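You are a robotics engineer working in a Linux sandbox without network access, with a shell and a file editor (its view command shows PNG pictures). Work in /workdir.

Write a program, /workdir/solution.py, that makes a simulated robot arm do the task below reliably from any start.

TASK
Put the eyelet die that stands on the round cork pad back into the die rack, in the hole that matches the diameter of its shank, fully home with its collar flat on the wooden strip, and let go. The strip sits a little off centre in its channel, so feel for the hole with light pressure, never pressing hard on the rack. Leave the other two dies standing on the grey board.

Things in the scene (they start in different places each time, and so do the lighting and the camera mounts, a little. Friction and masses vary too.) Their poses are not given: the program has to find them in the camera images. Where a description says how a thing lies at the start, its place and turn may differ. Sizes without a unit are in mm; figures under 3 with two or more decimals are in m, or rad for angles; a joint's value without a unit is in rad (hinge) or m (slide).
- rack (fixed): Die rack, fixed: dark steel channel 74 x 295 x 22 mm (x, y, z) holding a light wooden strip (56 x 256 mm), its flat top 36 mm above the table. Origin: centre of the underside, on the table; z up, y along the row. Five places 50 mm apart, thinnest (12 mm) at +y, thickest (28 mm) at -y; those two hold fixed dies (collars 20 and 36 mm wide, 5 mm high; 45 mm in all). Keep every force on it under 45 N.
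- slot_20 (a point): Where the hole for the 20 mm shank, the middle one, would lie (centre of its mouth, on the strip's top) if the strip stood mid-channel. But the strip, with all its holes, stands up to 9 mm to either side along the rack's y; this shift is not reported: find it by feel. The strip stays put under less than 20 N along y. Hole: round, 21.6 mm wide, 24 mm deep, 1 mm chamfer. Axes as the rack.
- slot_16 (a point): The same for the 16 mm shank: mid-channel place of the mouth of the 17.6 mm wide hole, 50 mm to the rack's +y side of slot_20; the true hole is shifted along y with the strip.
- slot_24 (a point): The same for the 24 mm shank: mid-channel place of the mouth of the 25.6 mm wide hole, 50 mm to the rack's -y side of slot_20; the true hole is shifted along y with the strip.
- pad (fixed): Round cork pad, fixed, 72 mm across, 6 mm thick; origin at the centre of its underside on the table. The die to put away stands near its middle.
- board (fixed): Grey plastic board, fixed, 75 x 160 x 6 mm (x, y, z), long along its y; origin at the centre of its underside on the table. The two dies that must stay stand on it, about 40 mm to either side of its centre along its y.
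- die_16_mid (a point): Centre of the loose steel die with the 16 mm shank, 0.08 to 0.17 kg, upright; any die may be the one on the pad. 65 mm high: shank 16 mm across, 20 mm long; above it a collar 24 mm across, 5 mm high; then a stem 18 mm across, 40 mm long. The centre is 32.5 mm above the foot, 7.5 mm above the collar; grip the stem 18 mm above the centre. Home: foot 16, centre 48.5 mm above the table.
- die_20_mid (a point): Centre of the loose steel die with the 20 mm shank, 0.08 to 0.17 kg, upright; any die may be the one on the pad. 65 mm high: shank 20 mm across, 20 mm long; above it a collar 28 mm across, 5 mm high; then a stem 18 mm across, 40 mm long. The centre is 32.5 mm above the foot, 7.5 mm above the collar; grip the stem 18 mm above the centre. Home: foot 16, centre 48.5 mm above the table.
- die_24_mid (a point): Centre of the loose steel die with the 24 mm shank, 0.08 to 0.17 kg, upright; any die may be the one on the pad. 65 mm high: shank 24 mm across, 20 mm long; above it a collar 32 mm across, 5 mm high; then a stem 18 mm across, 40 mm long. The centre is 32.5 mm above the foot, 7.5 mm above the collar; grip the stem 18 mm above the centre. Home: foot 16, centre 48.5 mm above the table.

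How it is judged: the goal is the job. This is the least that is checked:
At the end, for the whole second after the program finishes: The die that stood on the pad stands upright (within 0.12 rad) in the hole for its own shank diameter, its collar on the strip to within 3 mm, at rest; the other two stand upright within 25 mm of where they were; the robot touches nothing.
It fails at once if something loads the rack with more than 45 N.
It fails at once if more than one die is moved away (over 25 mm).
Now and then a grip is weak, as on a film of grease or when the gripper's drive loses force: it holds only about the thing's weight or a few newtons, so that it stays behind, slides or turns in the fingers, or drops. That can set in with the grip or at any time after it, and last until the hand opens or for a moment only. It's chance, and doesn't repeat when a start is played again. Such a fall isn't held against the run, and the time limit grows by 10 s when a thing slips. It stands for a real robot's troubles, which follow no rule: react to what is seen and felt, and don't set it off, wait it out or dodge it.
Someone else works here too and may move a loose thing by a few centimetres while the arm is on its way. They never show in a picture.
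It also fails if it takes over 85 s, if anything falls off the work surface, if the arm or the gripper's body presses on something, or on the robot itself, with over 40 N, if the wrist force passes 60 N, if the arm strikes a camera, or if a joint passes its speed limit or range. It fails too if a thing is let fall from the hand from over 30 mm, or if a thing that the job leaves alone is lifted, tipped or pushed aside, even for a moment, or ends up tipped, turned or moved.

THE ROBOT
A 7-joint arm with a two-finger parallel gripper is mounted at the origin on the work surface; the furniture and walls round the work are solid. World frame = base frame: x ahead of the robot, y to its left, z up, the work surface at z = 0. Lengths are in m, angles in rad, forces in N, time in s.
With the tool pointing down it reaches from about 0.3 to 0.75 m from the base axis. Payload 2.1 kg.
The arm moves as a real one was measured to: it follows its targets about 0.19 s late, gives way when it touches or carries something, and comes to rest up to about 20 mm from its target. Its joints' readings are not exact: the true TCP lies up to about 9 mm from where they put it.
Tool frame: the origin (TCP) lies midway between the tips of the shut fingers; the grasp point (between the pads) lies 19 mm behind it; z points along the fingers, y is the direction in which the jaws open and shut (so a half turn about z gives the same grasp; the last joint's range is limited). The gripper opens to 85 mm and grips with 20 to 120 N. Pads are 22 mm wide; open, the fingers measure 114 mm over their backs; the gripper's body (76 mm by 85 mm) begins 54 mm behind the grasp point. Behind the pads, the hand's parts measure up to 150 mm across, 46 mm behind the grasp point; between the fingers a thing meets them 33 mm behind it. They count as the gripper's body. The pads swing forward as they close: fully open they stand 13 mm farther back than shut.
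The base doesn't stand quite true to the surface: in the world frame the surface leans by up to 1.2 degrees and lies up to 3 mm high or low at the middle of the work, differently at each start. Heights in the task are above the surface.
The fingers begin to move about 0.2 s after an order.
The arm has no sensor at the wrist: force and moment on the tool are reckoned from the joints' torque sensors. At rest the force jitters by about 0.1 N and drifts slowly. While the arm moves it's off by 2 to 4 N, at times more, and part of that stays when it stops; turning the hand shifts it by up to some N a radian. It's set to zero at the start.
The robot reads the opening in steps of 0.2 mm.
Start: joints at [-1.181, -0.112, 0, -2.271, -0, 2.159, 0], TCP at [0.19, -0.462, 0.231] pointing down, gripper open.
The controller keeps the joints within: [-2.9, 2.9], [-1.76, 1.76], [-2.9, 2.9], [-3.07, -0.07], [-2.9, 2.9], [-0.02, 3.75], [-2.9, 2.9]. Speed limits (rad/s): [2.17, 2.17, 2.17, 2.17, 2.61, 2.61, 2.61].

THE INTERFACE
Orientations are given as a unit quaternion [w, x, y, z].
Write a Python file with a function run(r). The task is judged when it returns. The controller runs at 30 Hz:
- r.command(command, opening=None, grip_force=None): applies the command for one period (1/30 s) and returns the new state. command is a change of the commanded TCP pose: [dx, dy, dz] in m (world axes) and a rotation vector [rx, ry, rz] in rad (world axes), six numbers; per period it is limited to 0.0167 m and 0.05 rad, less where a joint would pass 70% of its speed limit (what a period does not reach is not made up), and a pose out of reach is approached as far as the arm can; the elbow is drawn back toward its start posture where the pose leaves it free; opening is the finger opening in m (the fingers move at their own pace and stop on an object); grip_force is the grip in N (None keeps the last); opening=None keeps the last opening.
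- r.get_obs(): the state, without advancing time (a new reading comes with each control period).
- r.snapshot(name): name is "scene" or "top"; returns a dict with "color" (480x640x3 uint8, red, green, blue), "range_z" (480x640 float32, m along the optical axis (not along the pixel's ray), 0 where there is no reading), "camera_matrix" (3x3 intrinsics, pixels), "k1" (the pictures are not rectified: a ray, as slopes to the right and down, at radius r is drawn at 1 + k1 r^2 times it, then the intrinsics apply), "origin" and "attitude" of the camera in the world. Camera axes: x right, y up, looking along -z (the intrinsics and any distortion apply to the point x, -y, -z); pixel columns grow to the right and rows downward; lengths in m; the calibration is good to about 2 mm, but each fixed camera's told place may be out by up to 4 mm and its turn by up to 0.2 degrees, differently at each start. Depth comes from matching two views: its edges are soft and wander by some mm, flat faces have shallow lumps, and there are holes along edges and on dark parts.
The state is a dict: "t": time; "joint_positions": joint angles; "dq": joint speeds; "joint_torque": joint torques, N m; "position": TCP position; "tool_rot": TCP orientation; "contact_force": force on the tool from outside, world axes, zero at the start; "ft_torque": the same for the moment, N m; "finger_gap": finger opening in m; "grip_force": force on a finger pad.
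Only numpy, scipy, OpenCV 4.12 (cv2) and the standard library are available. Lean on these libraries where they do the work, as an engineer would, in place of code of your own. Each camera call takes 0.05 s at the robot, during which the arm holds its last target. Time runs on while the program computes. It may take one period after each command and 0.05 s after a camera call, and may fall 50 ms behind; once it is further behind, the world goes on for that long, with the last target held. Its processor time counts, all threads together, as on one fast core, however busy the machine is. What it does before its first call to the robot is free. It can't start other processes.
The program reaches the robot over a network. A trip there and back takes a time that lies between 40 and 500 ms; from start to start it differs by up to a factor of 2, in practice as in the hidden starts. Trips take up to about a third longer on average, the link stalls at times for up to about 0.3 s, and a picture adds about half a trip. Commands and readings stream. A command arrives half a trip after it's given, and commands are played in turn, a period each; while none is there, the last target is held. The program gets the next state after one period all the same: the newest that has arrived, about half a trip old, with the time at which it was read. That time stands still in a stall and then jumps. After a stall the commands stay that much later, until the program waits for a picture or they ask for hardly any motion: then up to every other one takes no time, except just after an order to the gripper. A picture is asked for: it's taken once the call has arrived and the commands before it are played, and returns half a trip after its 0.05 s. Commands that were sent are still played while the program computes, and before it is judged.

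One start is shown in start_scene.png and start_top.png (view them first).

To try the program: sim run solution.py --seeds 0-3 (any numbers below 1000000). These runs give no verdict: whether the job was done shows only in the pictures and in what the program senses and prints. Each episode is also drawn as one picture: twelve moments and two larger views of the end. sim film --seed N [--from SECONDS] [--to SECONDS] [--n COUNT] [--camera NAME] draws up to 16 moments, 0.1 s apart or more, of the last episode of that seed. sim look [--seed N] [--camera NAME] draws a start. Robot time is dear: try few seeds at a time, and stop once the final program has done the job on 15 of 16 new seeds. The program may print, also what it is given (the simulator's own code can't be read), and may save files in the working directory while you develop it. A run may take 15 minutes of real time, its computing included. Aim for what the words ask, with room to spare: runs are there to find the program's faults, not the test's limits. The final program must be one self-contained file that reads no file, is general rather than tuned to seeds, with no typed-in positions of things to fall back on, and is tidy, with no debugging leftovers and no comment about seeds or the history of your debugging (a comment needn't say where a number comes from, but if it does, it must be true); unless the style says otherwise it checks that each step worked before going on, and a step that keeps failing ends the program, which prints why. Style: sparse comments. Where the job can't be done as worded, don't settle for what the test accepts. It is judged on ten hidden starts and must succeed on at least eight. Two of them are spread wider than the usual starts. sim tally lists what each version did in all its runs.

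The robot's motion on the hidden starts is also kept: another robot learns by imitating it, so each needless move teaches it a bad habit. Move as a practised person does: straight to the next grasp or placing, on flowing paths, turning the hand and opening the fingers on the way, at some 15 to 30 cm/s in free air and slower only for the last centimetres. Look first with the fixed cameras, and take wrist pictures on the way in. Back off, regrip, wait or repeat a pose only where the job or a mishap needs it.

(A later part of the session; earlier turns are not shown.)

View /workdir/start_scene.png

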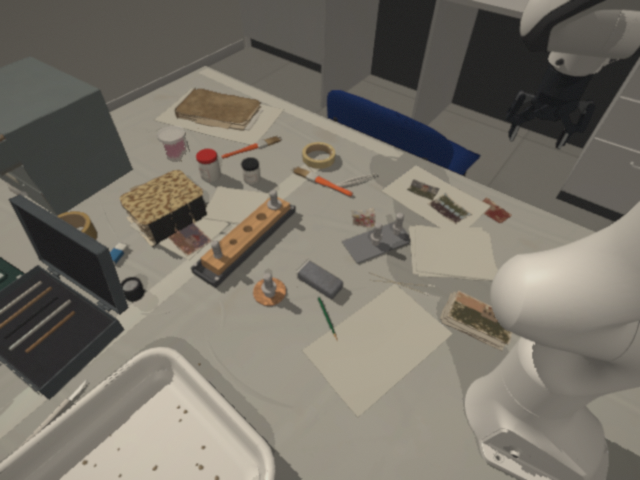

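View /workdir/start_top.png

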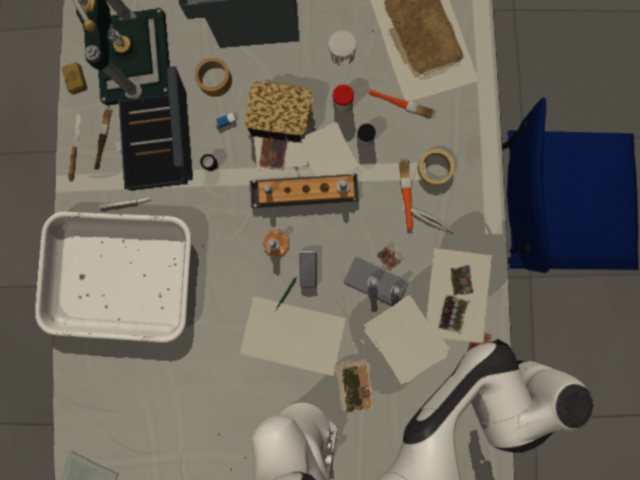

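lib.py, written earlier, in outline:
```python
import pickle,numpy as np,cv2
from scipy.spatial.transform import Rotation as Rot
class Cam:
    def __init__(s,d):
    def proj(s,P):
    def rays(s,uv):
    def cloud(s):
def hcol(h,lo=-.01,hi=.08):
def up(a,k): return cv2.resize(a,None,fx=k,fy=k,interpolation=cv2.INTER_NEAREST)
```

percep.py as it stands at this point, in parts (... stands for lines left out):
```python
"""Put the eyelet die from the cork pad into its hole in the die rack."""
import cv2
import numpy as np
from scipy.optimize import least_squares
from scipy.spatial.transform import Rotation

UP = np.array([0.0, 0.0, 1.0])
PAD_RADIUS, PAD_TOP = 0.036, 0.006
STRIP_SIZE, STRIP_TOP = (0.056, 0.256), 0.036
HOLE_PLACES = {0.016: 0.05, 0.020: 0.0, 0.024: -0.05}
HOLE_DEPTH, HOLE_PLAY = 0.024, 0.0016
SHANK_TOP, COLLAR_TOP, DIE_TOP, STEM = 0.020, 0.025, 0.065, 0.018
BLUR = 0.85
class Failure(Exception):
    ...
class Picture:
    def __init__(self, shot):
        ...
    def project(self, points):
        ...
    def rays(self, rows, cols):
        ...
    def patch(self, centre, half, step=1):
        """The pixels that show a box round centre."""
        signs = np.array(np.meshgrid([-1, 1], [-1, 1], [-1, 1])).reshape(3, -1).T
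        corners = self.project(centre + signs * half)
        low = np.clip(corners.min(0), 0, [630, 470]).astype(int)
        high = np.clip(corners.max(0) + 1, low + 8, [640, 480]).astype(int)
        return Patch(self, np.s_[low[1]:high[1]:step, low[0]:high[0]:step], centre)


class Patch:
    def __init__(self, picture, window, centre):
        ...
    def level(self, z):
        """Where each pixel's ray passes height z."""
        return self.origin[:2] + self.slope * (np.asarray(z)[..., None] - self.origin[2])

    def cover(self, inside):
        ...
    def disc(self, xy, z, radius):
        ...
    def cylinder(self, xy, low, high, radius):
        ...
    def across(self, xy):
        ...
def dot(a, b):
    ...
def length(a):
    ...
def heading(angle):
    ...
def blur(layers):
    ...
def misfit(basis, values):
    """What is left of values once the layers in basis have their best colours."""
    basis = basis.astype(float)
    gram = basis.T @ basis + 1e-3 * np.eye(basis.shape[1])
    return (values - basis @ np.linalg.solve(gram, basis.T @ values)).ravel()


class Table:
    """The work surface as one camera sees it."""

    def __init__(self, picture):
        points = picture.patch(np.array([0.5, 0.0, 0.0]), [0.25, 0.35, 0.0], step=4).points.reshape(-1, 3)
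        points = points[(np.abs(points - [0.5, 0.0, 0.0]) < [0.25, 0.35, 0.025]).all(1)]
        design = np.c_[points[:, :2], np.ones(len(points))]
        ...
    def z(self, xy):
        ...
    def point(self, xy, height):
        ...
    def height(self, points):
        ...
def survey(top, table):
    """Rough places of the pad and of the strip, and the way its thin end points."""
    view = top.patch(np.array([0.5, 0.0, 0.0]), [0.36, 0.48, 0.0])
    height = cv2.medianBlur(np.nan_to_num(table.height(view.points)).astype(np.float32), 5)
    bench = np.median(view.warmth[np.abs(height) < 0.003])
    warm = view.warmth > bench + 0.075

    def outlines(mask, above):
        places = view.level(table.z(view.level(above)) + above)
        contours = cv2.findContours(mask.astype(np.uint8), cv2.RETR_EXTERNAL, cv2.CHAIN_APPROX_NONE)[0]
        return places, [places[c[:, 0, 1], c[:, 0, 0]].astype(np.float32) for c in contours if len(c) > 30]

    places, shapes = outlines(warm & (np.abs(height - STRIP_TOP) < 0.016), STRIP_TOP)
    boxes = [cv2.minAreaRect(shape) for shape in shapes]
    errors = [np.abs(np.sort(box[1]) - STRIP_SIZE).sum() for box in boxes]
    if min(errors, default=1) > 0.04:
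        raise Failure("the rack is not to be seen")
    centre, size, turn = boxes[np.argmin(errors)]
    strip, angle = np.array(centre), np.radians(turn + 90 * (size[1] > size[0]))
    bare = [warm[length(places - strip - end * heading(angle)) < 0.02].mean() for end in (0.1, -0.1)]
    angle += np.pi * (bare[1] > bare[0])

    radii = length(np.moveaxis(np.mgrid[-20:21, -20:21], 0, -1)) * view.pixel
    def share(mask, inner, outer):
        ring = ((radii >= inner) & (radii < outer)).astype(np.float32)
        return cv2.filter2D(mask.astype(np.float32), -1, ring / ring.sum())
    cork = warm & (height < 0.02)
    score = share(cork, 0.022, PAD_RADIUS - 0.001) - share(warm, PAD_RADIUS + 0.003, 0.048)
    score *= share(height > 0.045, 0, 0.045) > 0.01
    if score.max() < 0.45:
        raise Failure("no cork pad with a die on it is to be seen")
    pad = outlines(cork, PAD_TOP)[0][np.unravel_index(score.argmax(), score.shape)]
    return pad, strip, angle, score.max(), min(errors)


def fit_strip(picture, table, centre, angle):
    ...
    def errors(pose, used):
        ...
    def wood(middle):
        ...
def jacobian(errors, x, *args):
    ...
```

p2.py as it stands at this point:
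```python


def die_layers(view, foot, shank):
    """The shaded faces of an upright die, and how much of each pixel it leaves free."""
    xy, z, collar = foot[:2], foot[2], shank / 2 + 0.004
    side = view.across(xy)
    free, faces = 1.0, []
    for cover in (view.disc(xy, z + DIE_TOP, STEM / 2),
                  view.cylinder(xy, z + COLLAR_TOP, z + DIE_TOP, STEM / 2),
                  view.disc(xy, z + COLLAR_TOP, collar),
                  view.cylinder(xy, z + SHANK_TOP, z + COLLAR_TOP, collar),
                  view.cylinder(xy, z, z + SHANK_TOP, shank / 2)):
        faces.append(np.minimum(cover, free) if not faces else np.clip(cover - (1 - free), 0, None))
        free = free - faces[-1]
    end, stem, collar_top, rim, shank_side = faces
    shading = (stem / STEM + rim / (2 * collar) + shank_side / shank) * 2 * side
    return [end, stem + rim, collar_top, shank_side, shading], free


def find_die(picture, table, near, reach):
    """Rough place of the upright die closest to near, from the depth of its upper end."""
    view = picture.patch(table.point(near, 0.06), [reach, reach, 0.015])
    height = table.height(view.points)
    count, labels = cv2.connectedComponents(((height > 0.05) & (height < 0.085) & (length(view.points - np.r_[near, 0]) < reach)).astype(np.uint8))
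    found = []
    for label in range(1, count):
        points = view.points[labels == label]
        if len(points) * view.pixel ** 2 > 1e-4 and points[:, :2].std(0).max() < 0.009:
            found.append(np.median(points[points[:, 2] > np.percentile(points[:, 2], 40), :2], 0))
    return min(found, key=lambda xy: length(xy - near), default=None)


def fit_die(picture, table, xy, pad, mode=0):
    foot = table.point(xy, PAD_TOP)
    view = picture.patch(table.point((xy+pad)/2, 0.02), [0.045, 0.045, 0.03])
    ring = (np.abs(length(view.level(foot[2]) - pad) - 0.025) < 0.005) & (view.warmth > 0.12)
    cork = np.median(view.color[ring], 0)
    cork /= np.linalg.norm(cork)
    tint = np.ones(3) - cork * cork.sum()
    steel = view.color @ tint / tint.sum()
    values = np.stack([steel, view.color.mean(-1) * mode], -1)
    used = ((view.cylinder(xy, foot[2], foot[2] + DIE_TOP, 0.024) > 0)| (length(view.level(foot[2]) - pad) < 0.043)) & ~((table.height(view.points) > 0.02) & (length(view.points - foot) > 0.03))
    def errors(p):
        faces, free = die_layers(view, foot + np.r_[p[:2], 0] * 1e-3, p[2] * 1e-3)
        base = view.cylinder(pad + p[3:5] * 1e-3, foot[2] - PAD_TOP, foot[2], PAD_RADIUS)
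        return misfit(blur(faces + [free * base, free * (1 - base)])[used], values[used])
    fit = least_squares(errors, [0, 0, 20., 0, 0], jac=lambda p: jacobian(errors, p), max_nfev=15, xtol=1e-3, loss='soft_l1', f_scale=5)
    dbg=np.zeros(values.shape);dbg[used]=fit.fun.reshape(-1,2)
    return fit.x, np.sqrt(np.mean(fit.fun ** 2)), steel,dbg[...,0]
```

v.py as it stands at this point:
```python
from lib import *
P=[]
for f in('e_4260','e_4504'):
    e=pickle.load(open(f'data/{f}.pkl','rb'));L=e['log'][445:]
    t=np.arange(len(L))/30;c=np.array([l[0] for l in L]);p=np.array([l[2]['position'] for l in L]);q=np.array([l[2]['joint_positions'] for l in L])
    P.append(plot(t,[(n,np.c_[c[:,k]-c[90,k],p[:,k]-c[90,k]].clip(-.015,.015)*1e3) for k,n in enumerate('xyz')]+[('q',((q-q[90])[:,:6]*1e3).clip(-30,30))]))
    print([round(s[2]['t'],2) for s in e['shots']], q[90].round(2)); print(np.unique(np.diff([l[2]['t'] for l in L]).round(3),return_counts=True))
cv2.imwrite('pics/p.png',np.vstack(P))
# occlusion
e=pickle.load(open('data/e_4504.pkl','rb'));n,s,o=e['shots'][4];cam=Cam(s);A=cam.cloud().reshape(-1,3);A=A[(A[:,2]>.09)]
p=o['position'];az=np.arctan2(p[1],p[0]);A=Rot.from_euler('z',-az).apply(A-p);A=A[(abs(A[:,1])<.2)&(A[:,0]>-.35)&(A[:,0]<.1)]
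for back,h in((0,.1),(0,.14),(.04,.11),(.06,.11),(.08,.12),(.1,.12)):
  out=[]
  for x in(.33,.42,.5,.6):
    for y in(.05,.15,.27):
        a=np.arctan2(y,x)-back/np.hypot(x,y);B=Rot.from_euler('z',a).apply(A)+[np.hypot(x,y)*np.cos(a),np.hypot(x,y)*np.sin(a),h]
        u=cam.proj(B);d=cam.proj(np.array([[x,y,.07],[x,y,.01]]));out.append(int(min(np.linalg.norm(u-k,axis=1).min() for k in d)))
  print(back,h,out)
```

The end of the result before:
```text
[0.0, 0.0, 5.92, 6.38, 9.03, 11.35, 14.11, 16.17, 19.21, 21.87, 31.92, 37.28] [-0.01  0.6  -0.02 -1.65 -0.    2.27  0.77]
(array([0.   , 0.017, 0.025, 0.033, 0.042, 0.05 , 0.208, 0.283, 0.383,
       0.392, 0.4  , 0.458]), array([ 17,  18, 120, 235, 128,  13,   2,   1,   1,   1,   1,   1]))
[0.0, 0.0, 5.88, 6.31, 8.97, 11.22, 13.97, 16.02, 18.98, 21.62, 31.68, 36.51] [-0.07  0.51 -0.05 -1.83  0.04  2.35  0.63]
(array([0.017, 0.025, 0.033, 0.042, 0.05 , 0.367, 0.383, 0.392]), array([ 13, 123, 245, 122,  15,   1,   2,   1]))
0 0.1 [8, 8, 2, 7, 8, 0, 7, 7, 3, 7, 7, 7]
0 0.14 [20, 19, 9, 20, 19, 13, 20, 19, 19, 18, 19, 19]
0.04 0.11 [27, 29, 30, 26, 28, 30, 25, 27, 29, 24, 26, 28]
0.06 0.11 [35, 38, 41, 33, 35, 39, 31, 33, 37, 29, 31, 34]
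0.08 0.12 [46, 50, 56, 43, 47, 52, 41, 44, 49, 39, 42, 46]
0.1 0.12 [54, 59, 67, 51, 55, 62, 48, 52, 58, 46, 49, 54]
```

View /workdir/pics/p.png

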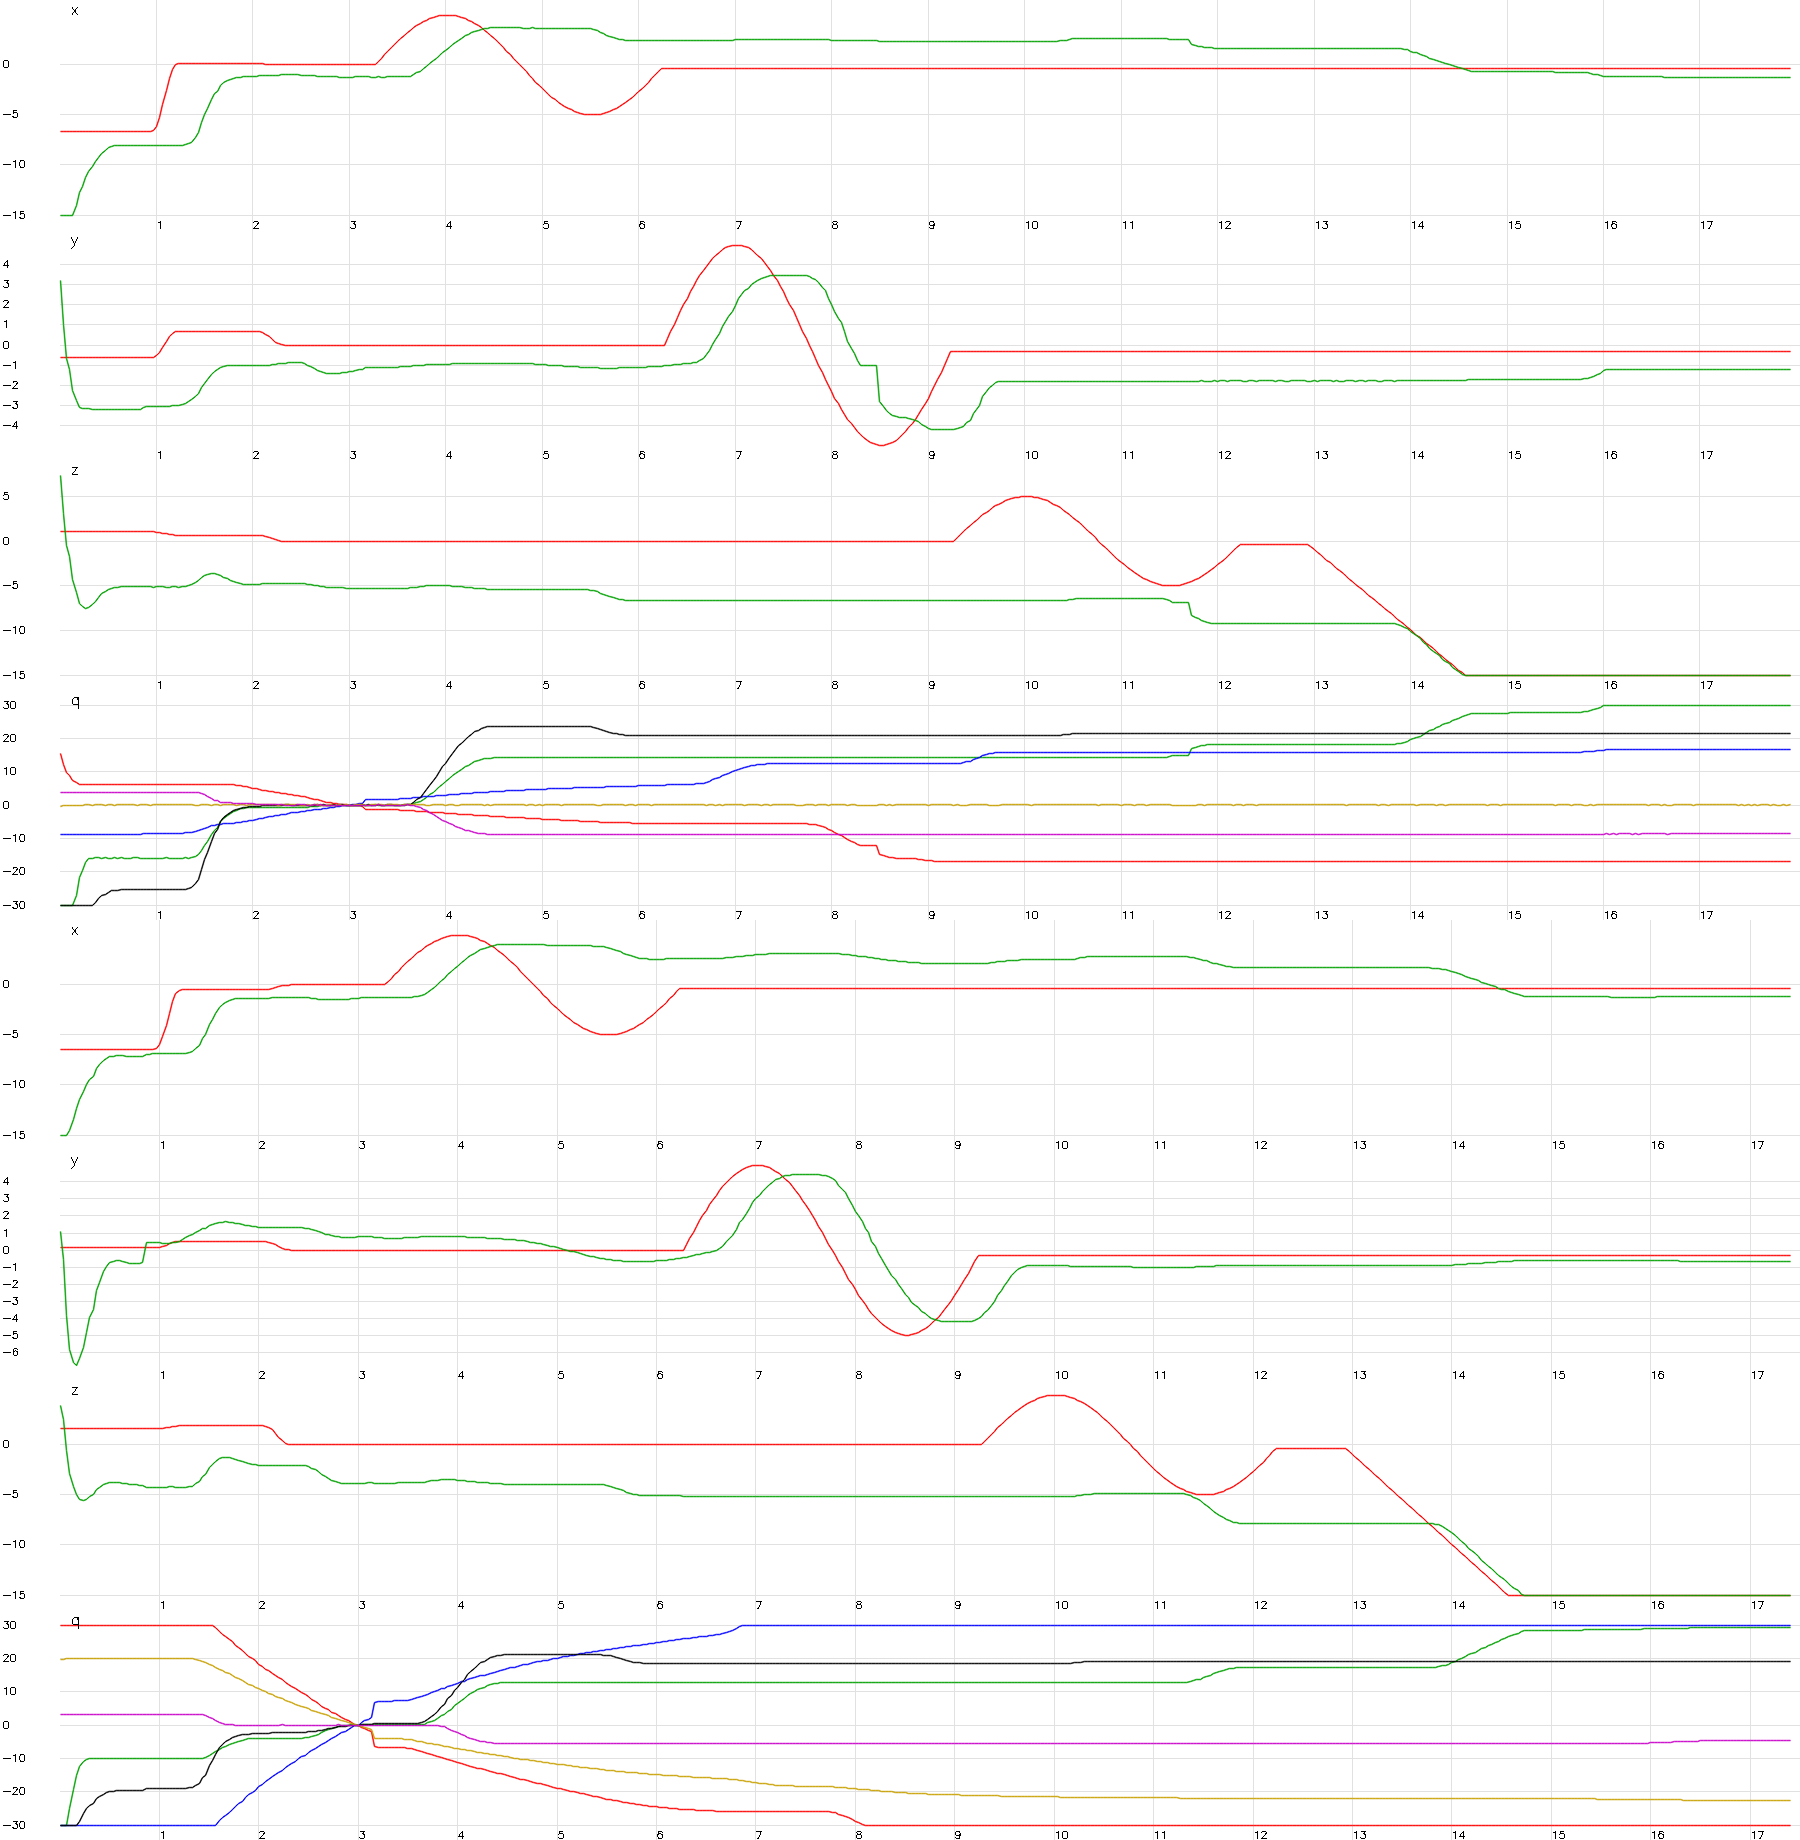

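```bash
cd /workdir; cat > solution.py <<'E'
"""Put the eyelet die from the cork pad into its hole in the die rack.

Places are kept as the scene camera sees them. The held die and its hole are
measured by that same camera, so its errors and the arm's cancel out.
"""
import cv2
import numpy as np
from scipy.interpolate import BPoly
from scipy.optimize import least_squares
from scipy.spatial.transform import Rotation

UP = np.array([0.0, 0.0, 1.0])
DT = 1 / 30
REACH_CENTRE = np.array([0.5, 0.0, 0.0])

PAD_RADIUS, PAD_TOP = 0.036, 0.006
STRIP_SIZE, STRIP_TOP = np.array([0.056, 0.256]), 0.036
HOLE_PLACES = {0.016: 0.05, 0.020: 0.0, 0.024: -0.05}
HOLE_DEPTH, HOLE_PLAY = 0.024, 0.0016
SHANK_TOP, COLLAR_TOP, DIE_TOP = 0.020, 0.025, 0.065
STEM, COLLAR_RIM = 0.018, 0.004

TIP_HEIGHT = 0.036          # fingertips above the foot of the held die
WIDE, AJAR, GRIP_FORCE = 0.056, 0.040, 60.0
CRUISE = 0.28
PRESS, FEEL = 0.012, 0.008  # how far the target leads the soft arm, at about 0.5 N a mm
RADIAL_SLACK = 0.007        # lost to joint friction when the arm turns back towards its base
MAX_FORCE = 28.0


class Failure(Exception):
    """The job cannot go on."""


class Mishap(Exception):
    """An attempt went wrong and may be repeated."""


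def dot(a, b):
    return a[..., 0] * b[..., 0] + a[..., 1] * b[..., 1]


def length(a):
    return np.hypot(a[..., 0], a[..., 1])


def heading(angle):
    return np.array([np.cos(angle), np.sin(angle), 0.0])


def bearing(a):
    return np.arctan2(a[1], a[0])


def half_turns(angle):
    """The angle, less whole half turns."""
    return (angle + np.pi / 2) % np.pi - np.pi / 2


def rotation(quaternion):
    return Rotation.from_quat(np.roll(quaternion, -1))


# ---------------------------------------------------------------- seeing

class Picture:
    def __init__(self, shot):
        self.color = shot["color"].astype(np.float32)
        self.depth = shot["range_z"]
        self.origin = np.asarray(shot["origin"], float)
        self.axes = rotation(shot["attitude"]).as_matrix() * [1, -1, -1]
        matrix = np.asarray(shot["camera_matrix"], float)
        self.focal, self.middle, self.k1 = np.diag(matrix)[:2], matrix[:2, 2], float(shot["k1"])

    def project(self, points):
        local = (points - self.origin) @ self.axes
        slope = local[..., :2] / local[..., 2:]
        return slope * (1 + self.k1 * dot(slope, slope)[..., None]) * self.focal + self.middle

    def rays(self, rows, cols):
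        slope = drawn = (np.stack([cols, rows], -1) - self.middle) / self.focal
        for _ in range(4):
            slope = drawn / (1 + self.k1 * dot(slope, slope)[..., None])
        return slope @ self.axes[:, :2].T + self.axes[:, 2]

    def patch(self, centre, half, step=1):
        """The pixels that show a box round centre."""
        signs = np.array(np.meshgrid([-1, 1], [-1, 1], [-1, 1])).reshape(3, -1).T
        corners = self.project(centre + signs * half)
        size = np.array(self.depth.shape[::-1])
        low = np.clip(corners.min(0), 0, size - 8).astype(int)
        high = np.clip(corners.max(0) + 1, low + 8, size).astype(int)
        return Patch(self, np.s_[low[1]:high[1]:step, low[0]:high[0]:step], centre)


class Patch:
    """Part of a picture, into which simple shapes can be drawn with soft edges."""

    def __init__(self, picture, window, centre):
        self.origin, self.window = picture.origin, window
        self.color = picture.color[window]
        self.warmth = (self.color[..., 0] - self.color[..., 2]) / (self.color.sum(-1) + 1)
        rays, depth = picture.rays(*np.mgrid[window]), picture.depth[window]
        self.points = self.origin + rays * np.where(depth > 0, depth, np.nan)[..., None]
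        self.slope = rays / rays[..., 2:]
        self.pixel = (centre - self.origin) @ picture.axes[:, 2] / picture.focal[0]

    def level(self, z):
        """Where each pixel's ray passes height z."""
        return self.origin + self.slope * (np.asarray(z)[..., None] - self.origin[2])

    def height_at(self, axis):
        """The height at which each ray comes closest to an upright axis."""
        return self.origin[2] + dot(axis - self.origin, self.slope) / dot(self.slope, self.slope)

    def across(self, axis):
        """How far to the side each ray passes an upright axis."""
        to_axis = axis - self.origin
        return (to_axis[0] * self.slope[..., 1] - to_axis[1] * self.slope[..., 0]) / length(self.slope)

    def disc(self, axis, z, radius):
        return np.clip(0.5 + (radius - length(self.level(z) - axis)) / self.pixel, 0, 1)

    def cylinder(self, axis, low, high, radius):
        return self.disc(axis, np.clip(self.height_at(axis), low, high), radius)

    def without(self, ground):
        """Brightness with the colour of the ground pixels taken out, in light or shade."""
        hue = np.median(self.color[ground] / np.linalg.norm(self.color[ground], axis=1, keepdims=True), 0)
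        tint = 1 - hue * hue.sum() / (hue @ hue)
        return self.color @ tint / tint.sum()


class Table:
    """The work surface as one camera sees it."""

    def __init__(self, picture):
        half = [0.25, 0.35, 0.025]
        points = picture.patch(REACH_CENTRE, half, step=4).points.reshape(-1, 3)
        points = points[(np.abs(points - REACH_CENTRE) < half).all(1)]
        design = np.c_[points[:, :2], np.ones(len(points))]
        keep = np.ones(len(points), bool)
        for band in (0.012, 0.008, 0.005, 0.004, 0.003, 0.003):
            self.plane = np.linalg.lstsq(design[keep], points[keep, 2], rcond=None)[0]
            keep = np.abs(design @ self.plane - points[:, 2]) < band
        self.lean = Rotation.from_rotvec([self.plane[1], -self.plane[0], 0.0])

    def z(self, points):
        return dot(points, self.plane) + self.plane[2]

    def point(self, place, height):
        return np.r_[place[:2], self.z(place) + height]

    def height(self, points):
        return points[..., 2] - self.z(points)

    def meet(self, view, height):
        """Where each pixel's ray passes a height above the surface."""
        return view.level(self.z(view.level(height)) + height)


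def misfit(layers, values, used):
    """What is left of the picture's values once the blurred layers have their best colours."""
    basis = cv2.GaussianBlur(np.stack(layers, -1).astype(np.float32), (5, 5), 0.75)[used].astype(float)
    colours = np.linalg.solve(basis.T @ basis + 1e-3 * np.eye(len(layers)), basis.T @ values[used])
    return (values[used] - basis @ colours).ravel()


def refine(errors, start, scale=5.0):
    """Robust fit of lengths in m."""
    def slopes(mm):
        base = errors(mm * 1e-3)
        return np.stack([(errors((mm + step) * 1e-3) - base) / 0.1 for step in 0.1 * np.eye(len(mm))], -1)

    return 1e-3 * least_squares(lambda mm: errors(mm * 1e-3), 1e3 * np.asarray(start), slopes,
                                loss="soft_l1", f_scale=scale, ftol=1e-3, max_nfev=15).x


def survey(top, table):
    """Rough places of the pad and the strip, and the way the strip's thin end points."""
    view = top.patch(REACH_CENTRE, [0.36, 0.48, 0.0])
    height = cv2.medianBlur(np.nan_to_num(table.height(view.points)).astype(np.float32), 5)
    warm = view.warmth > np.median(view.warmth[np.abs(height) < 0.003]) + 0.075

    places = table.meet(view, STRIP_TOP)
    wood = (warm & (np.abs(height - STRIP_TOP) < 0.016)).astype(np.uint8)
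    boxes = [cv2.minAreaRect(places[line[:, 0, 1], line[:, 0, 0], :2].astype(np.float32))
             for line in cv2.findContours(wood, cv2.RETR_EXTERNAL, cv2.CHAIN_APPROX_NONE)[0]]
    errors = [np.abs(np.sort(box[1]) - STRIP_SIZE).sum() for box in boxes]
    if min(errors, default=1.0) > 0.05:
        raise Failure("the rack is not to be seen")
    centre, size, turn = boxes[np.argmin(errors)]
    strip, row = table.point(np.array(centre), STRIP_TOP), np.radians(turn + 90 * (size[1] > size[0]))
    bare = [warm[length(places - strip - end * heading(row)) < 0.02].mean() for end in (0.1, -0.1)]
    row += np.pi * (bare[1] > bare[0])

    radii = np.hypot(*np.mgrid[-20:21, -20:21]) * view.pixel

    def share(mask, inner, outer):
        ring = ((radii >= inner) & (radii < outer)).astype(np.float32)
        return cv2.filter2D(mask.astype(np.float32), -1, ring / ring.sum())

    score = share(warm & (height < 0.02), 0.022, PAD_RADIUS - 0.001) - share(warm, PAD_RADIUS + 0.003, 0.048)
    score *= share(height > 0.045, 0.0, 0.045) > 0.01
    if score.max() < 0.45:
        raise Failure("no cork pad with a die on it is to be seen")
    pad = table.meet(view, PAD_TOP)[np.unravel_index(score.argmax(), score.shape)]
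    return pad, strip, row


def fit_holes(picture, table, strip, row):
    """The middle hole and the direction of the row, from the three holes' outlines."""
    view = picture.patch(table.point(strip, STRIP_TOP), np.abs(heading(row)) * 0.075 + [0.03, 0.03, 0.0])
    mouth = table.meet(view, STRIP_TOP)
    z, grey = mouth[..., 2], view.color.mean(-1)

    dark = cv2.morphologyEx(grey, cv2.MORPH_BLACKHAT, np.ones((15, 15))) * (view.warmth > 0.1)
    spots = sum(view.disc(strip + place * heading(row), z, shank / 2) for shank, place in HOLE_PLACES.items())
    match = cv2.matchTemplate(np.pad(dark, 7), spots.astype(np.float32), cv2.TM_CCORR)
    shift = np.array(np.unravel_index(match.argmax(), match.shape)) - 7
    middle = np.array(grey.shape) // 2
    strip = strip + mouth[tuple(middle + shift)] - mouth[tuple(middle)]
    along, side = dot(mouth - strip, heading(row)) / 0.07, dot(mouth - strip, heading(row + np.pi / 2)) / 0.02
    used = (np.abs(along) < 1) & (np.abs(side) < 1)

    def errors(p):
        holes, shading, floors = 0.0, 0.0, []
        for shank, place in HOLE_PLACES.items():
            axis, radius = strip + [p[0], p[1], 0.0] + place * heading(row + p[2] * 10), (shank + HOLE_PLAY) / 2
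            hole = view.disc(axis, z, radius + 0.0004)
            floors.append(hole * view.disc(axis, z - HOLE_DEPTH, radius))
            holes, shading = holes + hole, shading + hole * view.across(axis) / radius
        return misfit([np.ones_like(grey), along, side, holes, holes * along, shading, *floors], grey, used)

    p = refine(errors, np.zeros(3))
    return table.point(strip[:2] + p[:2], STRIP_TOP), row + p[2] * 10


def draw_die(view, foot, shank):
    """The shaded faces of an upright die, and how much of each pixel it leaves free."""
    z, collar = foot[2], shank / 2 + COLLAR_RIM
    covered = np.maximum.accumulate([view.disc(foot, z + DIE_TOP, STEM / 2),
                                     view.cylinder(foot, z + COLLAR_TOP, z + DIE_TOP, STEM / 2),
                                     view.disc(foot, z + COLLAR_TOP, collar),
                                     view.cylinder(foot, z + SHANK_TOP, z + COLLAR_TOP, collar),
                                     view.cylinder(foot, z, z + SHANK_TOP, shank / 2)])
    end, stem, ledge, rim, side = np.diff(covered, axis=0, prepend=0)
    shading = (stem / STEM + rim / (2 * collar) + side / shank) * 2 * view.across(foot)
    outward = (view.level(z + COLLAR_TOP) - foot) / collar
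    return [end, stem + rim, ledge, ledge * outward[..., 0], ledge * outward[..., 1], side, shading], 1 - covered[-1]


def find_upright(picture, table, near, reach, base):
    """Rough axis of the die that stands closest to near, from the depth of its upper end."""
    view = picture.patch(table.point(near, base + 0.055), [reach + 0.01, reach + 0.01, 0.02])
    height = table.height(view.points) - base
    arm = cv2.dilate((height > DIE_TOP + 0.02).astype(np.uint8), np.ones((5, 5))) > 0
    count, labels = cv2.connectedComponents(((height > 0.044) & ~arm).astype(np.uint8))
    found = []
    for label in range(1, count):
        blob = labels == label
        points = view.points[blob]
        if (len(points) * view.pixel ** 2 > 1.2e-4 and points[:, :2].std(0).max() < 0.009
                and height[blob].max() > DIE_TOP - 0.013):
            upper = np.median(points[points[:, 2] > np.percentile(points[:, 2], 40)], 0)
            found.append(table.point(upper - 0.005 * view.slope[blob].mean(0), base))
    return min((axis for axis in found if length(axis - near) < reach),
               key=lambda axis: length(axis - near), default=None)


def fit_on_pad(picture, table, foot, pad):
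    """Foot and shank diameter of the die on the pad, from its outline against the cork."""
    view = picture.patch(table.point((foot + pad) / 2, 0.025), [0.045, 0.045, 0.03])
    from_pad = length(view.level(foot[2]) - pad)
    cork = (from_pad < 0.03) & (view.warmth > np.percentile(view.warmth[from_pad < 0.03], 50))
    values = np.stack([view.without(cork), 0.5 * view.color.mean(-1)], -1)
    hidden = (table.height(view.points) > 0.02) & (length(view.points - foot) > 0.03)
    used = ((view.cylinder(foot, foot[2], foot[2] + DIE_TOP, 0.024) > 0) | (from_pad < 0.043)) & ~hidden

    def errors(p):
        faces, free = draw_die(view, foot + [p[0], p[1], 0.0], p[2])
        ground = view.cylinder(pad + [p[3], p[4], 0.0], foot[2] - PAD_TOP, foot[2], PAD_RADIUS - 0.0005)
        return misfit([*faces, free * ground, free * (1 - ground)], values, used)

    p = refine(errors, [0.0, 0.0, 0.02, 0.0, 0.0])
    return foot + [p[0], p[1], 0.0], p[2]


def fit_held(picture, empty, foot, shank):
    """A point on the line of sight to the held die's foot, from its outline against the wood."""
    view = picture.patch(foot, [0.035, 0.035, 0.03])
    before = Patch(empty, view.window, foot)
    wood = cv2.erode((before.warmth > 0.75 * np.percentile(before.warmth, 85)).astype(np.uint8), np.ones((3, 3))) > 0
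    ground = wood & (view.warmth > 0.6 * np.median(before.warmth[wood]))
    if ground.sum() < 40:
        return None
    steel = view.without(ground)
    share = np.clip(steel / view.color.mean(-1).clip(1), 0, 1)

    def lower_end(at, margin):
        return (view.cylinder(at, at[2], at[2] + SHANK_TOP, shank / 2 + margin) > 0.5) & (view.height_at(at) < at[2] + 0.008)

    inner, outer = lower_end(foot, -0.001), lower_end(foot, 0.006) & ~lower_end(foot, 0.001)
    template = (inner / inner.sum() - outer / outer.sum()).astype(np.float32)
    match = cv2.matchTemplate(np.pad((share - 0.5) * wood, 12).astype(np.float32), template, cv2.TM_CCORR)
    pixel = np.round(picture.project(foot)[::-1]).astype(int)
    places = Patch(picture, np.s_[pixel[0] - 12:pixel[0] + 13, pixel[1] - 12:pixel[1] + 13], foot)
    match[np.abs(places.across(foot)) > 0.016] = 0
    if match.max() < 0.35:
        return None
    foot = places.level(foot[2])[np.unravel_index(match.argmax(), match.shape)]
    used = lower_end(foot, 0.007) & (wood | lower_end(foot, -0.002))

    def errors(p):
        at = foot + [p[0], p[1], 0.0]
        faces, free = draw_die(view, at, shank)
        return misfit([1 - free, faces[-2], faces[-1], free], steel, used)

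    return foot + np.r_[refine(errors, np.zeros(2)), 0.0]


# ---------------------------------------------------------------- moving

def curve(*points):
    return BPoly(np.array(points)[:, None], [0, 1])(np.linspace(0, 1, 100))


class Arm:
    """Streams targets to the soft, late arm and trims its standing error."""

    def __init__(self, robot):
        self.robot, self.state = robot, robot.get_obs()
        self.goal, self.trim = self.position.copy(), np.zeros(3)
        self.sent, self.lag = [self.goal] * 60, 14
        self.attitude = rotation(self.state["tool_rot"])
        self.yaw, self.tilt, self.lean = bearing(self.attitude.apply([0, -1, 0])), 0.0, Rotation.identity()
        self.holding = False

    @property
    def position(self):
        return np.asarray(self.state["position"], float)

    @property
    def gap(self):
        return self.state["finger_gap"]

    def expected(self, earlier=0):
        """Where the targets sent so far would have put a perfect arm."""
        index = len(self.sent) - self.lag - earlier
        return np.mean(self.sent[index - 3:index + 3], 0)

    def step(self, goal, opening=None, trimmed=(1, 1, 0)):
        self.goal = np.array(goal)
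        move = self.goal + self.trim - self.sent[-1]
        move *= min(1.0, 0.015 / (np.linalg.norm(move) + 1e-12))
        attitude = self.lean * Rotation.from_euler("ZXY", [self.yaw + np.pi / 2, 0.0, np.pi + self.tilt])
        turn = (attitude * self.attitude.inv()).as_rotvec()
        turn *= min(1.0, 0.04 / (np.linalg.norm(turn) + 1e-12))
        self.sent.append(self.sent[-1] + move)
        self.attitude = Rotation.from_rotvec(turn) * self.attitude
        time = self.state["t"]
        self.state = self.robot.command(np.r_[move, turn], opening=opening, grip_force=GRIP_FORCE)
        if self.state["t"] > time:
            velocity = (self.expected() - self.expected(1)) / DT
            speed = np.array([length(velocity), length(velocity), abs(velocity[2])])
            weight = 0.15 * np.array(trimmed) / (1 + (speed / 0.015) ** 2)
            self.trim += weight * (np.clip(self.expected() - self.position, -0.018, 0.018) - self.trim)
        if self.holding and self.gap < STEM / 2:
            raise Mishap("the die slipped out of the fingers")

    def follow(self, path, speed=CRUISE, yaw=None, tilt=None, opening=None, guarded=True):
        """Run along a path with a soft start and stop, turning the hand on the way."""
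        distance = np.r_[0.0, np.cumsum(np.linalg.norm(np.diff(path, axis=0), axis=1))]
        start = np.array([self.yaw, self.tilt])
        turn = np.array([self.yaw if yaw is None else yaw, self.tilt if tilt is None else tilt]) - start
        time = max(distance[-1] / speed, np.linalg.norm(turn) / 0.8, 0.2)
        ramp = np.hanning(int(min(time, 0.55) / DT) + 2)[1:-1]
        progress = np.cumsum(np.convolve(np.ones(int(time / DT) + 1), ramp))
        lags = []
        for share in progress / progress[-1]:
            self.yaw, self.tilt = start + share * turn
            self.step([np.interp(share * distance[-1], distance, axis) for axis in path.T], opening)
            if guarded and np.linalg.norm(self.state["contact_force"]) > MAX_FORCE:
                raise Mishap("the hand ran into something")
            if np.linalg.norm(self.expected() - self.expected(1)) > 0.2 * DT:
                lags.append(40 - np.linalg.norm(self.sent[-40:] - self.position, axis=1).argmin())
        if len(lags) > 15:
            self.lag = int(np.clip(np.median(lags), 5, 30))

    def hold(self, time, until=lambda: False, **orders):
        for _ in range(round(time / DT)):
            self.step(self.goal, **orders)
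            if until():
                return True
        return False

    def look(self, camera):
        picture = Picture(self.robot.snapshot(camera))
        self.state = self.robot.get_obs()
        self.sent += self.sent[-1:] * max(self.lag - 4, 0)
        return picture


# ---------------------------------------------------------------- the job

class Job:
    def __init__(self, robot):
        self.arm = Arm(robot)
        self.top, self.scene = self.arm.look("top"), self.arm.look("scene")
        self.top_table, self.table = Table(self.top), Table(self.scene)
        self.arm.lean = self.table.lean
        self.pad, strip, row = survey(self.top, self.top_table)
        self.strip, self.row = fit_holes(self.scene, self.table, strip, row)

        fits = []
        for picture, table in ((self.scene, self.table), (self.top, self.top_table)):
            foot = find_upright(picture, table, self.pad, 0.05, PAD_TOP)
            if foot is None:
                raise Failure("the die on the pad is not to be seen")
            fits.append(fit_on_pad(picture, table, foot, self.pad))
        (self.die, width), (from_top, top_width) = fits
        self.pad = self.table.point(self.pad + self.die - from_top, PAD_TOP)
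        self.to_arm = 0.4 * (from_top - self.die)
        width = 0.65 * width + 0.35 * top_width
        self.shank = min(HOLE_PLACES, key=lambda shank: abs(shank - width))
        self.hole = self.table.point(self.strip + HOLE_PLACES[self.shank] * heading(self.row), STRIP_TOP)
        print(f"shank seen as {width * 1e3:.1f} mm: going for the {self.shank * 1e3:.0f} mm hole")

        # The jaws lie across the camera's view, but clear of the fixed dies in the row.
        skew = half_turns(bearing(self.hole - self.scene.origin) - self.row)
        jaws = self.row + np.pi / 2 + np.clip(skew, -np.pi / 4, np.pi / 4)
        self.yaw = self.easy_yaw(jaws, self.hole)
        things = self.top.patch(REACH_CENTRE, [0.36, 0.48, 0.0], step=2).points.reshape(-1, 3)
        self.things = things[(length(things - from_top) > 0.03) & (things[:, 2] > 0.012) & (things[:, 2] < 0.16)]
        self.grip = None

    @staticmethod
    def easy_yaw(jaws, place):
        """Of the two turns of the hand that give these jaws, the one nearer the last joint's middle."""
        middle = bearing(place) + np.pi / 2
        return middle + half_turns(jaws - middle)

    def foot(self):
        return self.arm.position + rotation(self.arm.state["tool_rot"]).apply(self.grip)

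    def set_foot(self, foot):
        self.grip = rotation(self.arm.state["tool_rot"]).inv().apply(foot - self.arm.position)

    def hand_for(self, foot):
        return foot + self.arm.position - self.foot()

    def base_at(self, place):
        """Height of what a die at this place would stand on."""
        offset = place - self.strip
        if (np.abs([dot(offset, heading(self.row + np.pi / 2)), dot(offset, heading(self.row))]) < STRIP_SIZE / 2).all():
            return STRIP_TOP
        return PAD_TOP if length(place - self.pad) < PAD_RADIUS else 0.0

    def approach(self):
        """Stop just short of the die, where the wrist does not hide it, and see where it is now."""
        arm = self.arm
        for back, up in ((0.035, 0.11), (0.09, 0.15)):
            stop = self.die + up * UP - back * heading(bearing(self.die) + np.pi / 2)
            high = max(arm.goal[2], stop[2])
            arm.follow(curve(arm.goal, np.r_[(0.6 * stop + 0.4 * arm.goal)[:2], high], stop), yaw=self.yaw, tilt=0.0, opening=WIDE)
            picture = arm.look("scene")
            foot = find_upright(picture, self.table, self.die, 0.07, self.table.height(self.die))
            if foot is None:
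                continue
            if length(foot - self.die) > 0.007:
                print(f"the die has moved {length(foot - self.die) * 1e3:.0f} mm")
                self.die = self.table.point(foot, self.base_at(foot))
                if length(foot - self.pad) < PAD_RADIUS - 0.008:
                    self.die = fit_on_pad(picture, self.table, self.die, self.pad)[0]
            return
        raise Mishap("the die does not stand where it did")

    def close_fingers(self):
        arm = self.arm
        arm.hold(1.6, lambda: arm.state["grip_force"] > 0.3 * GRIP_FORCE or arm.gap < STEM / 2, opening=0.0, trimmed=(0, 0, 0))
        arm.hold(0.1, trimmed=(0, 0, 0))
        if not STEM - 0.005 < arm.gap < STEM + 0.004:
            raise Mishap(f"the fingers closed to {arm.gap * 1e3:.0f} mm, not on the stem")
        if arm.state["grip_force"] < 0.2 * GRIP_FORCE:
            raise Mishap("the grip is weak")
        arm.holding = True

    def pick(self):
        arm = self.arm
        grasp = self.die + self.to_arm + TIP_HEIGHT * UP
        above = np.r_[grasp[:2], arm.goal[2] - 0.01]
        arm.follow(curve(arm.goal, above, above, grasp + 0.03 * UP, grasp), speed=0.13)
        arm.hold(arm.lag * DT + 0.4, lambda: length(arm.position - grasp) < 0.002 and arm.position[2] - grasp[2] < 0.004)
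        if arm.position[2] - grasp[2] > 0.01:
            raise Mishap("the fingers met something on the way down")
        self.close_fingers()
        self.set_foot(self.die)

    def carry(self):
        """Arc over what lies between, to just above the hole and a little on its base side."""
        arm = self.arm
        start, end = self.foot(), self.hole + 0.016 * UP - 0.008 * heading(bearing(self.hole))
        for z in max(start[2], end[2]) + np.arange(0.03, 0.2, 0.005):
            first, last = np.r_[start[:2], z], np.r_[end[:2], z]
            path = curve(start, first, first, first, last, last, end)
            way = path[(length(path - start) > 0.02) & (length(path - end) > 0.02)][::3, None]
            if not ((length(self.things - way) < 0.032) & (self.things[:, 2] > way[..., 2] - 0.022)).any():
                break
        arm.follow(path + arm.goal - start, speed=0.24)
        arm.hold(0.2)

    def locate(self, touching):
        """Measure the held die's foot; when it touches the strip, its height is known."""
        picture = self.arm.look("scene")
        foot = self.foot()
        guess = self.table.point(foot, STRIP_TOP) if touching else foot
        seen = fit_held(picture, self.scene, guess, self.shank)
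        if seen is None:
            print("the held die is not to be seen: going by feel")
            seen = guess
        elif not touching:
            # Closing the fingers moved the die along the jaws; otherwise it is as at the grasp, unless it slid.
            sight = seen - picture.origin
            axes = np.array([heading(self.yaw), heading(self.yaw + np.pi / 2), UP])
            for spread in ([0.005, 0.0013, 0.0013], [0.005, 0.0013, 0.02]):
                offset, ray = axes @ (seen - foot) / spread, axes @ sight / spread
                along = -(offset @ ray) / (ray @ ray)
                if np.linalg.norm((offset + along * ray)[1:]) < 3:
                    break
            seen = seen + along * sight
        self.set_foot(seen)

    def line_up(self):
        arm = self.arm
        goal = self.hand_for(self.hole + 0.004 * UP)
        arm.follow(curve(arm.goal, np.r_[goal[:2], max(arm.goal[2], goal[2])], goal), speed=0.04)
        for _ in range(arm.lag + 30):
            arm.step(self.hand_for(self.hole + 0.004 * UP))
            if length(self.foot() - self.hole) < 0.0008:
                break

    def press(self):
        """Go down with light pressure until the die stops."""
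        arm = self.arm
        heights = []
        for _ in range(round(6 / DT)):
            inside = self.foot()[2] < self.hole[2] - 0.003
            lead = PRESS * (1.4 if inside else 1.0)
            z = max(arm.goal[2] - (0.04 if inside else 0.025) * DT, arm.position[2] - lead)
            arm.step(np.r_[arm.goal[:2], z], trimmed=(0, 0, 0))
            heights.append(arm.position[2])
            if len(heights) > arm.lag and heights[-8] - heights[-1] < 0.0004 and heights[-1] - arm.expected()[2] > 0.006:
                break

    def feel(self, span):
        """Sweep the foot lightly from side to side, creeping outwards over the hole, until it drops."""
        arm = self.arm
        outward, sideways = heading(bearing(self.hole)), heading(bearing(self.hole) + np.pi / 2)
        start, level = self.foot(), arm.position[2]
        centre, trim = self.hand_for(self.hole), arm.trim.copy()
        first = min(dot(start - self.hole, outward), -span)
        back = dot(start - self.hole, outward) > first + 0.0005
        duration = 2.5 + span / 0.0008
        for time in np.arange(0.0, duration, DT):
            creep = np.interp(time, [1.2, duration - 0.6], [first, span])
            slack = RADIAL_SLACK * back * np.interp(time, [1.0, 1.4], [1, 0])
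            sweep = (span + 0.003) * np.sin(time * 2 * np.pi / 1.3)
            goal = centre + (creep - slack) * outward + sweep * sideways
            move = np.r_[goal[:2], level - FEEL] - arm.goal
            arm.step(arm.goal + move * min(1.0, 0.05 * DT / (np.linalg.norm(move) + 1e-12)), trimmed=(0, 0, 0))
            if arm.position[2] < level - 0.003:
                break
        arm.trim = trim
        arm.follow(curve(arm.goal, np.r_[arm.position[:2], arm.goal[2]]), speed=0.05)

    def insert(self):
        self.locate(touching=False)
        self.line_up()
        for span in (0.0015, 0.004, 0.007, None):
            self.press()
            if self.hole[2] - self.foot()[2] > SHANK_TOP - 0.005:
                return
            if span is None:
                raise Mishap("the die does not go into its hole")
            print("feeling for the hole")
            self.locate(touching=True)
            self.feel(span)

    def let_go(self, rise=0.08):
        """Take the pressure off, open, and draw the hand back along its fingers."""
        arm = self.arm
        arm.holding = False
        rest = np.r_[arm.goal[:2], max(arm.goal[2], arm.position[2] - 0.002)]
        opening = max(AJAR, arm.gap)
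        for goal in np.linspace(arm.goal, rest, 6):
            arm.step(goal, opening=opening, trimmed=(0, 0, 0))
        arm.hold(1.2, lambda: arm.gap > STEM + 0.008, trimmed=(0, 0, 0))
        arm.follow(curve(arm.goal, arm.goal + arm.attitude.apply([0.0, 0.0, -rise])), speed=0.16, guarded=False)

    def is_home(self):
        points = self.arm.look("scene").patch(self.hole + 0.04 * UP, [0.02, 0.02, 0.04]).points
        heights = points[length(points - self.hole) < 0.013][:, 2] - self.hole[2]
        heights = heights[(heights > 0.01) & (heights < DIE_TOP + 0.005)]
        return len(heights) > 20 and abs(np.percentile(heights, 90) - (DIE_TOP - SHANK_TOP)) < 0.008

    def run(self):
        self.approach()
        self.pick()
        self.carry()
        self.insert()
        self.let_go()
        print("home", self.is_home())


def run(r):
    try:
        Job(r).run()
    except (Failure, Mishap) as reason:
        print("stopped:", reason)
E
cat > v.py <<'E'
from lib import D,up,pickle
import solution as s,time
from solution import *
tr=np.array([20,24,24,16,24,20,16,16,16,20,20,24,16,20,16,20])
for i,d in enumerate(D):
    t0=time.process_time()
    t=Picture(d['s'][0][1]);sc=Picture(d['s'][1][1]);T=Table(t);S=Table(sc)
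    pad,strip,ang=survey(t,T);c,a=fit_holes(sc,S,strip,ang);o=[]
    for p,tb in((sc,S),(t,T)):
        f=find_upright(p,tb,pad,.05,.006);g,w=fit_on_pad(p,tb,f,pad);o+=[((g-f)*1e3).round(1)[:2],round(w*1e3-tr[i],1)]
    print(i,((c-strip)*1e3).round(1),np.degrees(a-ang).round(1),*o,round(time.process_time()-t0,2))
for f in('e_4260','e_4504'):
    e=pickle.load(open(f'data/{f}.pkl','rb'));em=Picture(e['shots'][1][1]);S=Table(em)
    g=S.point(e['xy'],.006)-e['shots'][6][2]['position'];print(g)
    for k in (8,9,10,11):
        n,sh,o=e['shots'][k];foot=o['position']+g
        print(k,((fit_held(Picture(sh),em,foot,e['sh'])-foot)*1e3).round(1),S.height(foot).round(4))
print((Rotation.from_euler("ZXY", [np.radians(22.3) + np.pi / 2, 0.0, np.pi])).as_quat())
E
OMP_NUM_THREADS=1 python3 v.py
```

```text
0 [-8.8 -1.2  0.2] -0.0 [ 0.  -0.8] 1.2 [ 0.1 -2.3] 1.2 0.37
1 [ 4.5 -2.7 -2.4] -0.2 [-1.8 -0.5] -0.1 [-0.2  0.7] -0.7 0.43
2 [-7.6  4.6 -0.9] -0.0 [2.6 0.8] 0.4 [-0.7  1.3] 1.1 0.32
3 [ 2.8  4.9 -5. ] 0.2 [ 1.2 -0.1] -0.2 [-1.5 -0.3] 0.1 0.3
4 [1.9 0.8 3.7] 0.5 [ 1.6 -0. ] 0.2 [-2.4 -1.2] 0.7 0.4
5 [4.9 2.5 1.7] 0.2 [1.6 1.3] 0.2 [-2.2  0.2] -0.7 0.25
6 [ 2.3  3.  -0.5] 0.1 [-0.5 -1.2] -0.4 [-0.4 -1. ] -1.1 0.28
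7 [-4.  -0.4 -0.3] -0.5 [-1.5  0.4] -0.0 [-0.3  0. ] -1.9 0.3
8 [4.4 1.4 5. ] 0.2 [-1.3 -1. ] -0.1 [-1.4  2. ] 0.2 0.26
9 [-7.9  1.7  0.9] -0.1 [-1.4  0.1] -0.5 [1.2 2.2] 0.4 0.33
10 [-1.8  2.1  5.8] -0.2 [-0.2  0.9] 0.0 [ 0.8 -1. ] -0.0 0.17
11 [ 2.   2.2 -2.7] 0.3 [-0.2  0.4] 0.0 [ 2.4 -0.5] 0.2 0.22
12 [-0.5 -2.9 -1.5] 0.1 [-0.2  0.1] -1.0 [1.8 0.2] -1.4 0.34
13 [-3.9  1.2  2. ] 0.3 [-1.4 -0.4] 0.5 [ 0.7 -0.9] 0.3 0.27
14 [ 2.4 -0.1 -0.2] -0.0 [ 0.6 -0.5] 0.8 [-0.  -0.5] -0.1 0.34
15 [-2.6 -2.7 -0.9] -0.0 [1.2 0.7] -0.3 [-0.1  0.2] 0.2 0.23
[ 2.79995808e-05 -5.12303025e-04 -3.90892401e-02]
8 [-4.7 -3.6 -0. ] 0.0482
9 [-4.3 -3.4  0. ] 0.0481
10 [-4.8 -3.  -0. ] 0.0442
11 [-3.5 -4.3  0. ] 0.036
[ 0.00338668  0.00159925 -0.03901518]
8 [-3.9  0.7 -0. ] 0.0477
9 [-4.2  0.6 -0. ] 0.0482
10 [-5.   1.7  0. ] 0.0442
11 [-4.   0.5  0. ] 0.0364
[-8.30498693e-01  5.57020574e-01  5.08533783e-17  3.41076732e-17]
```

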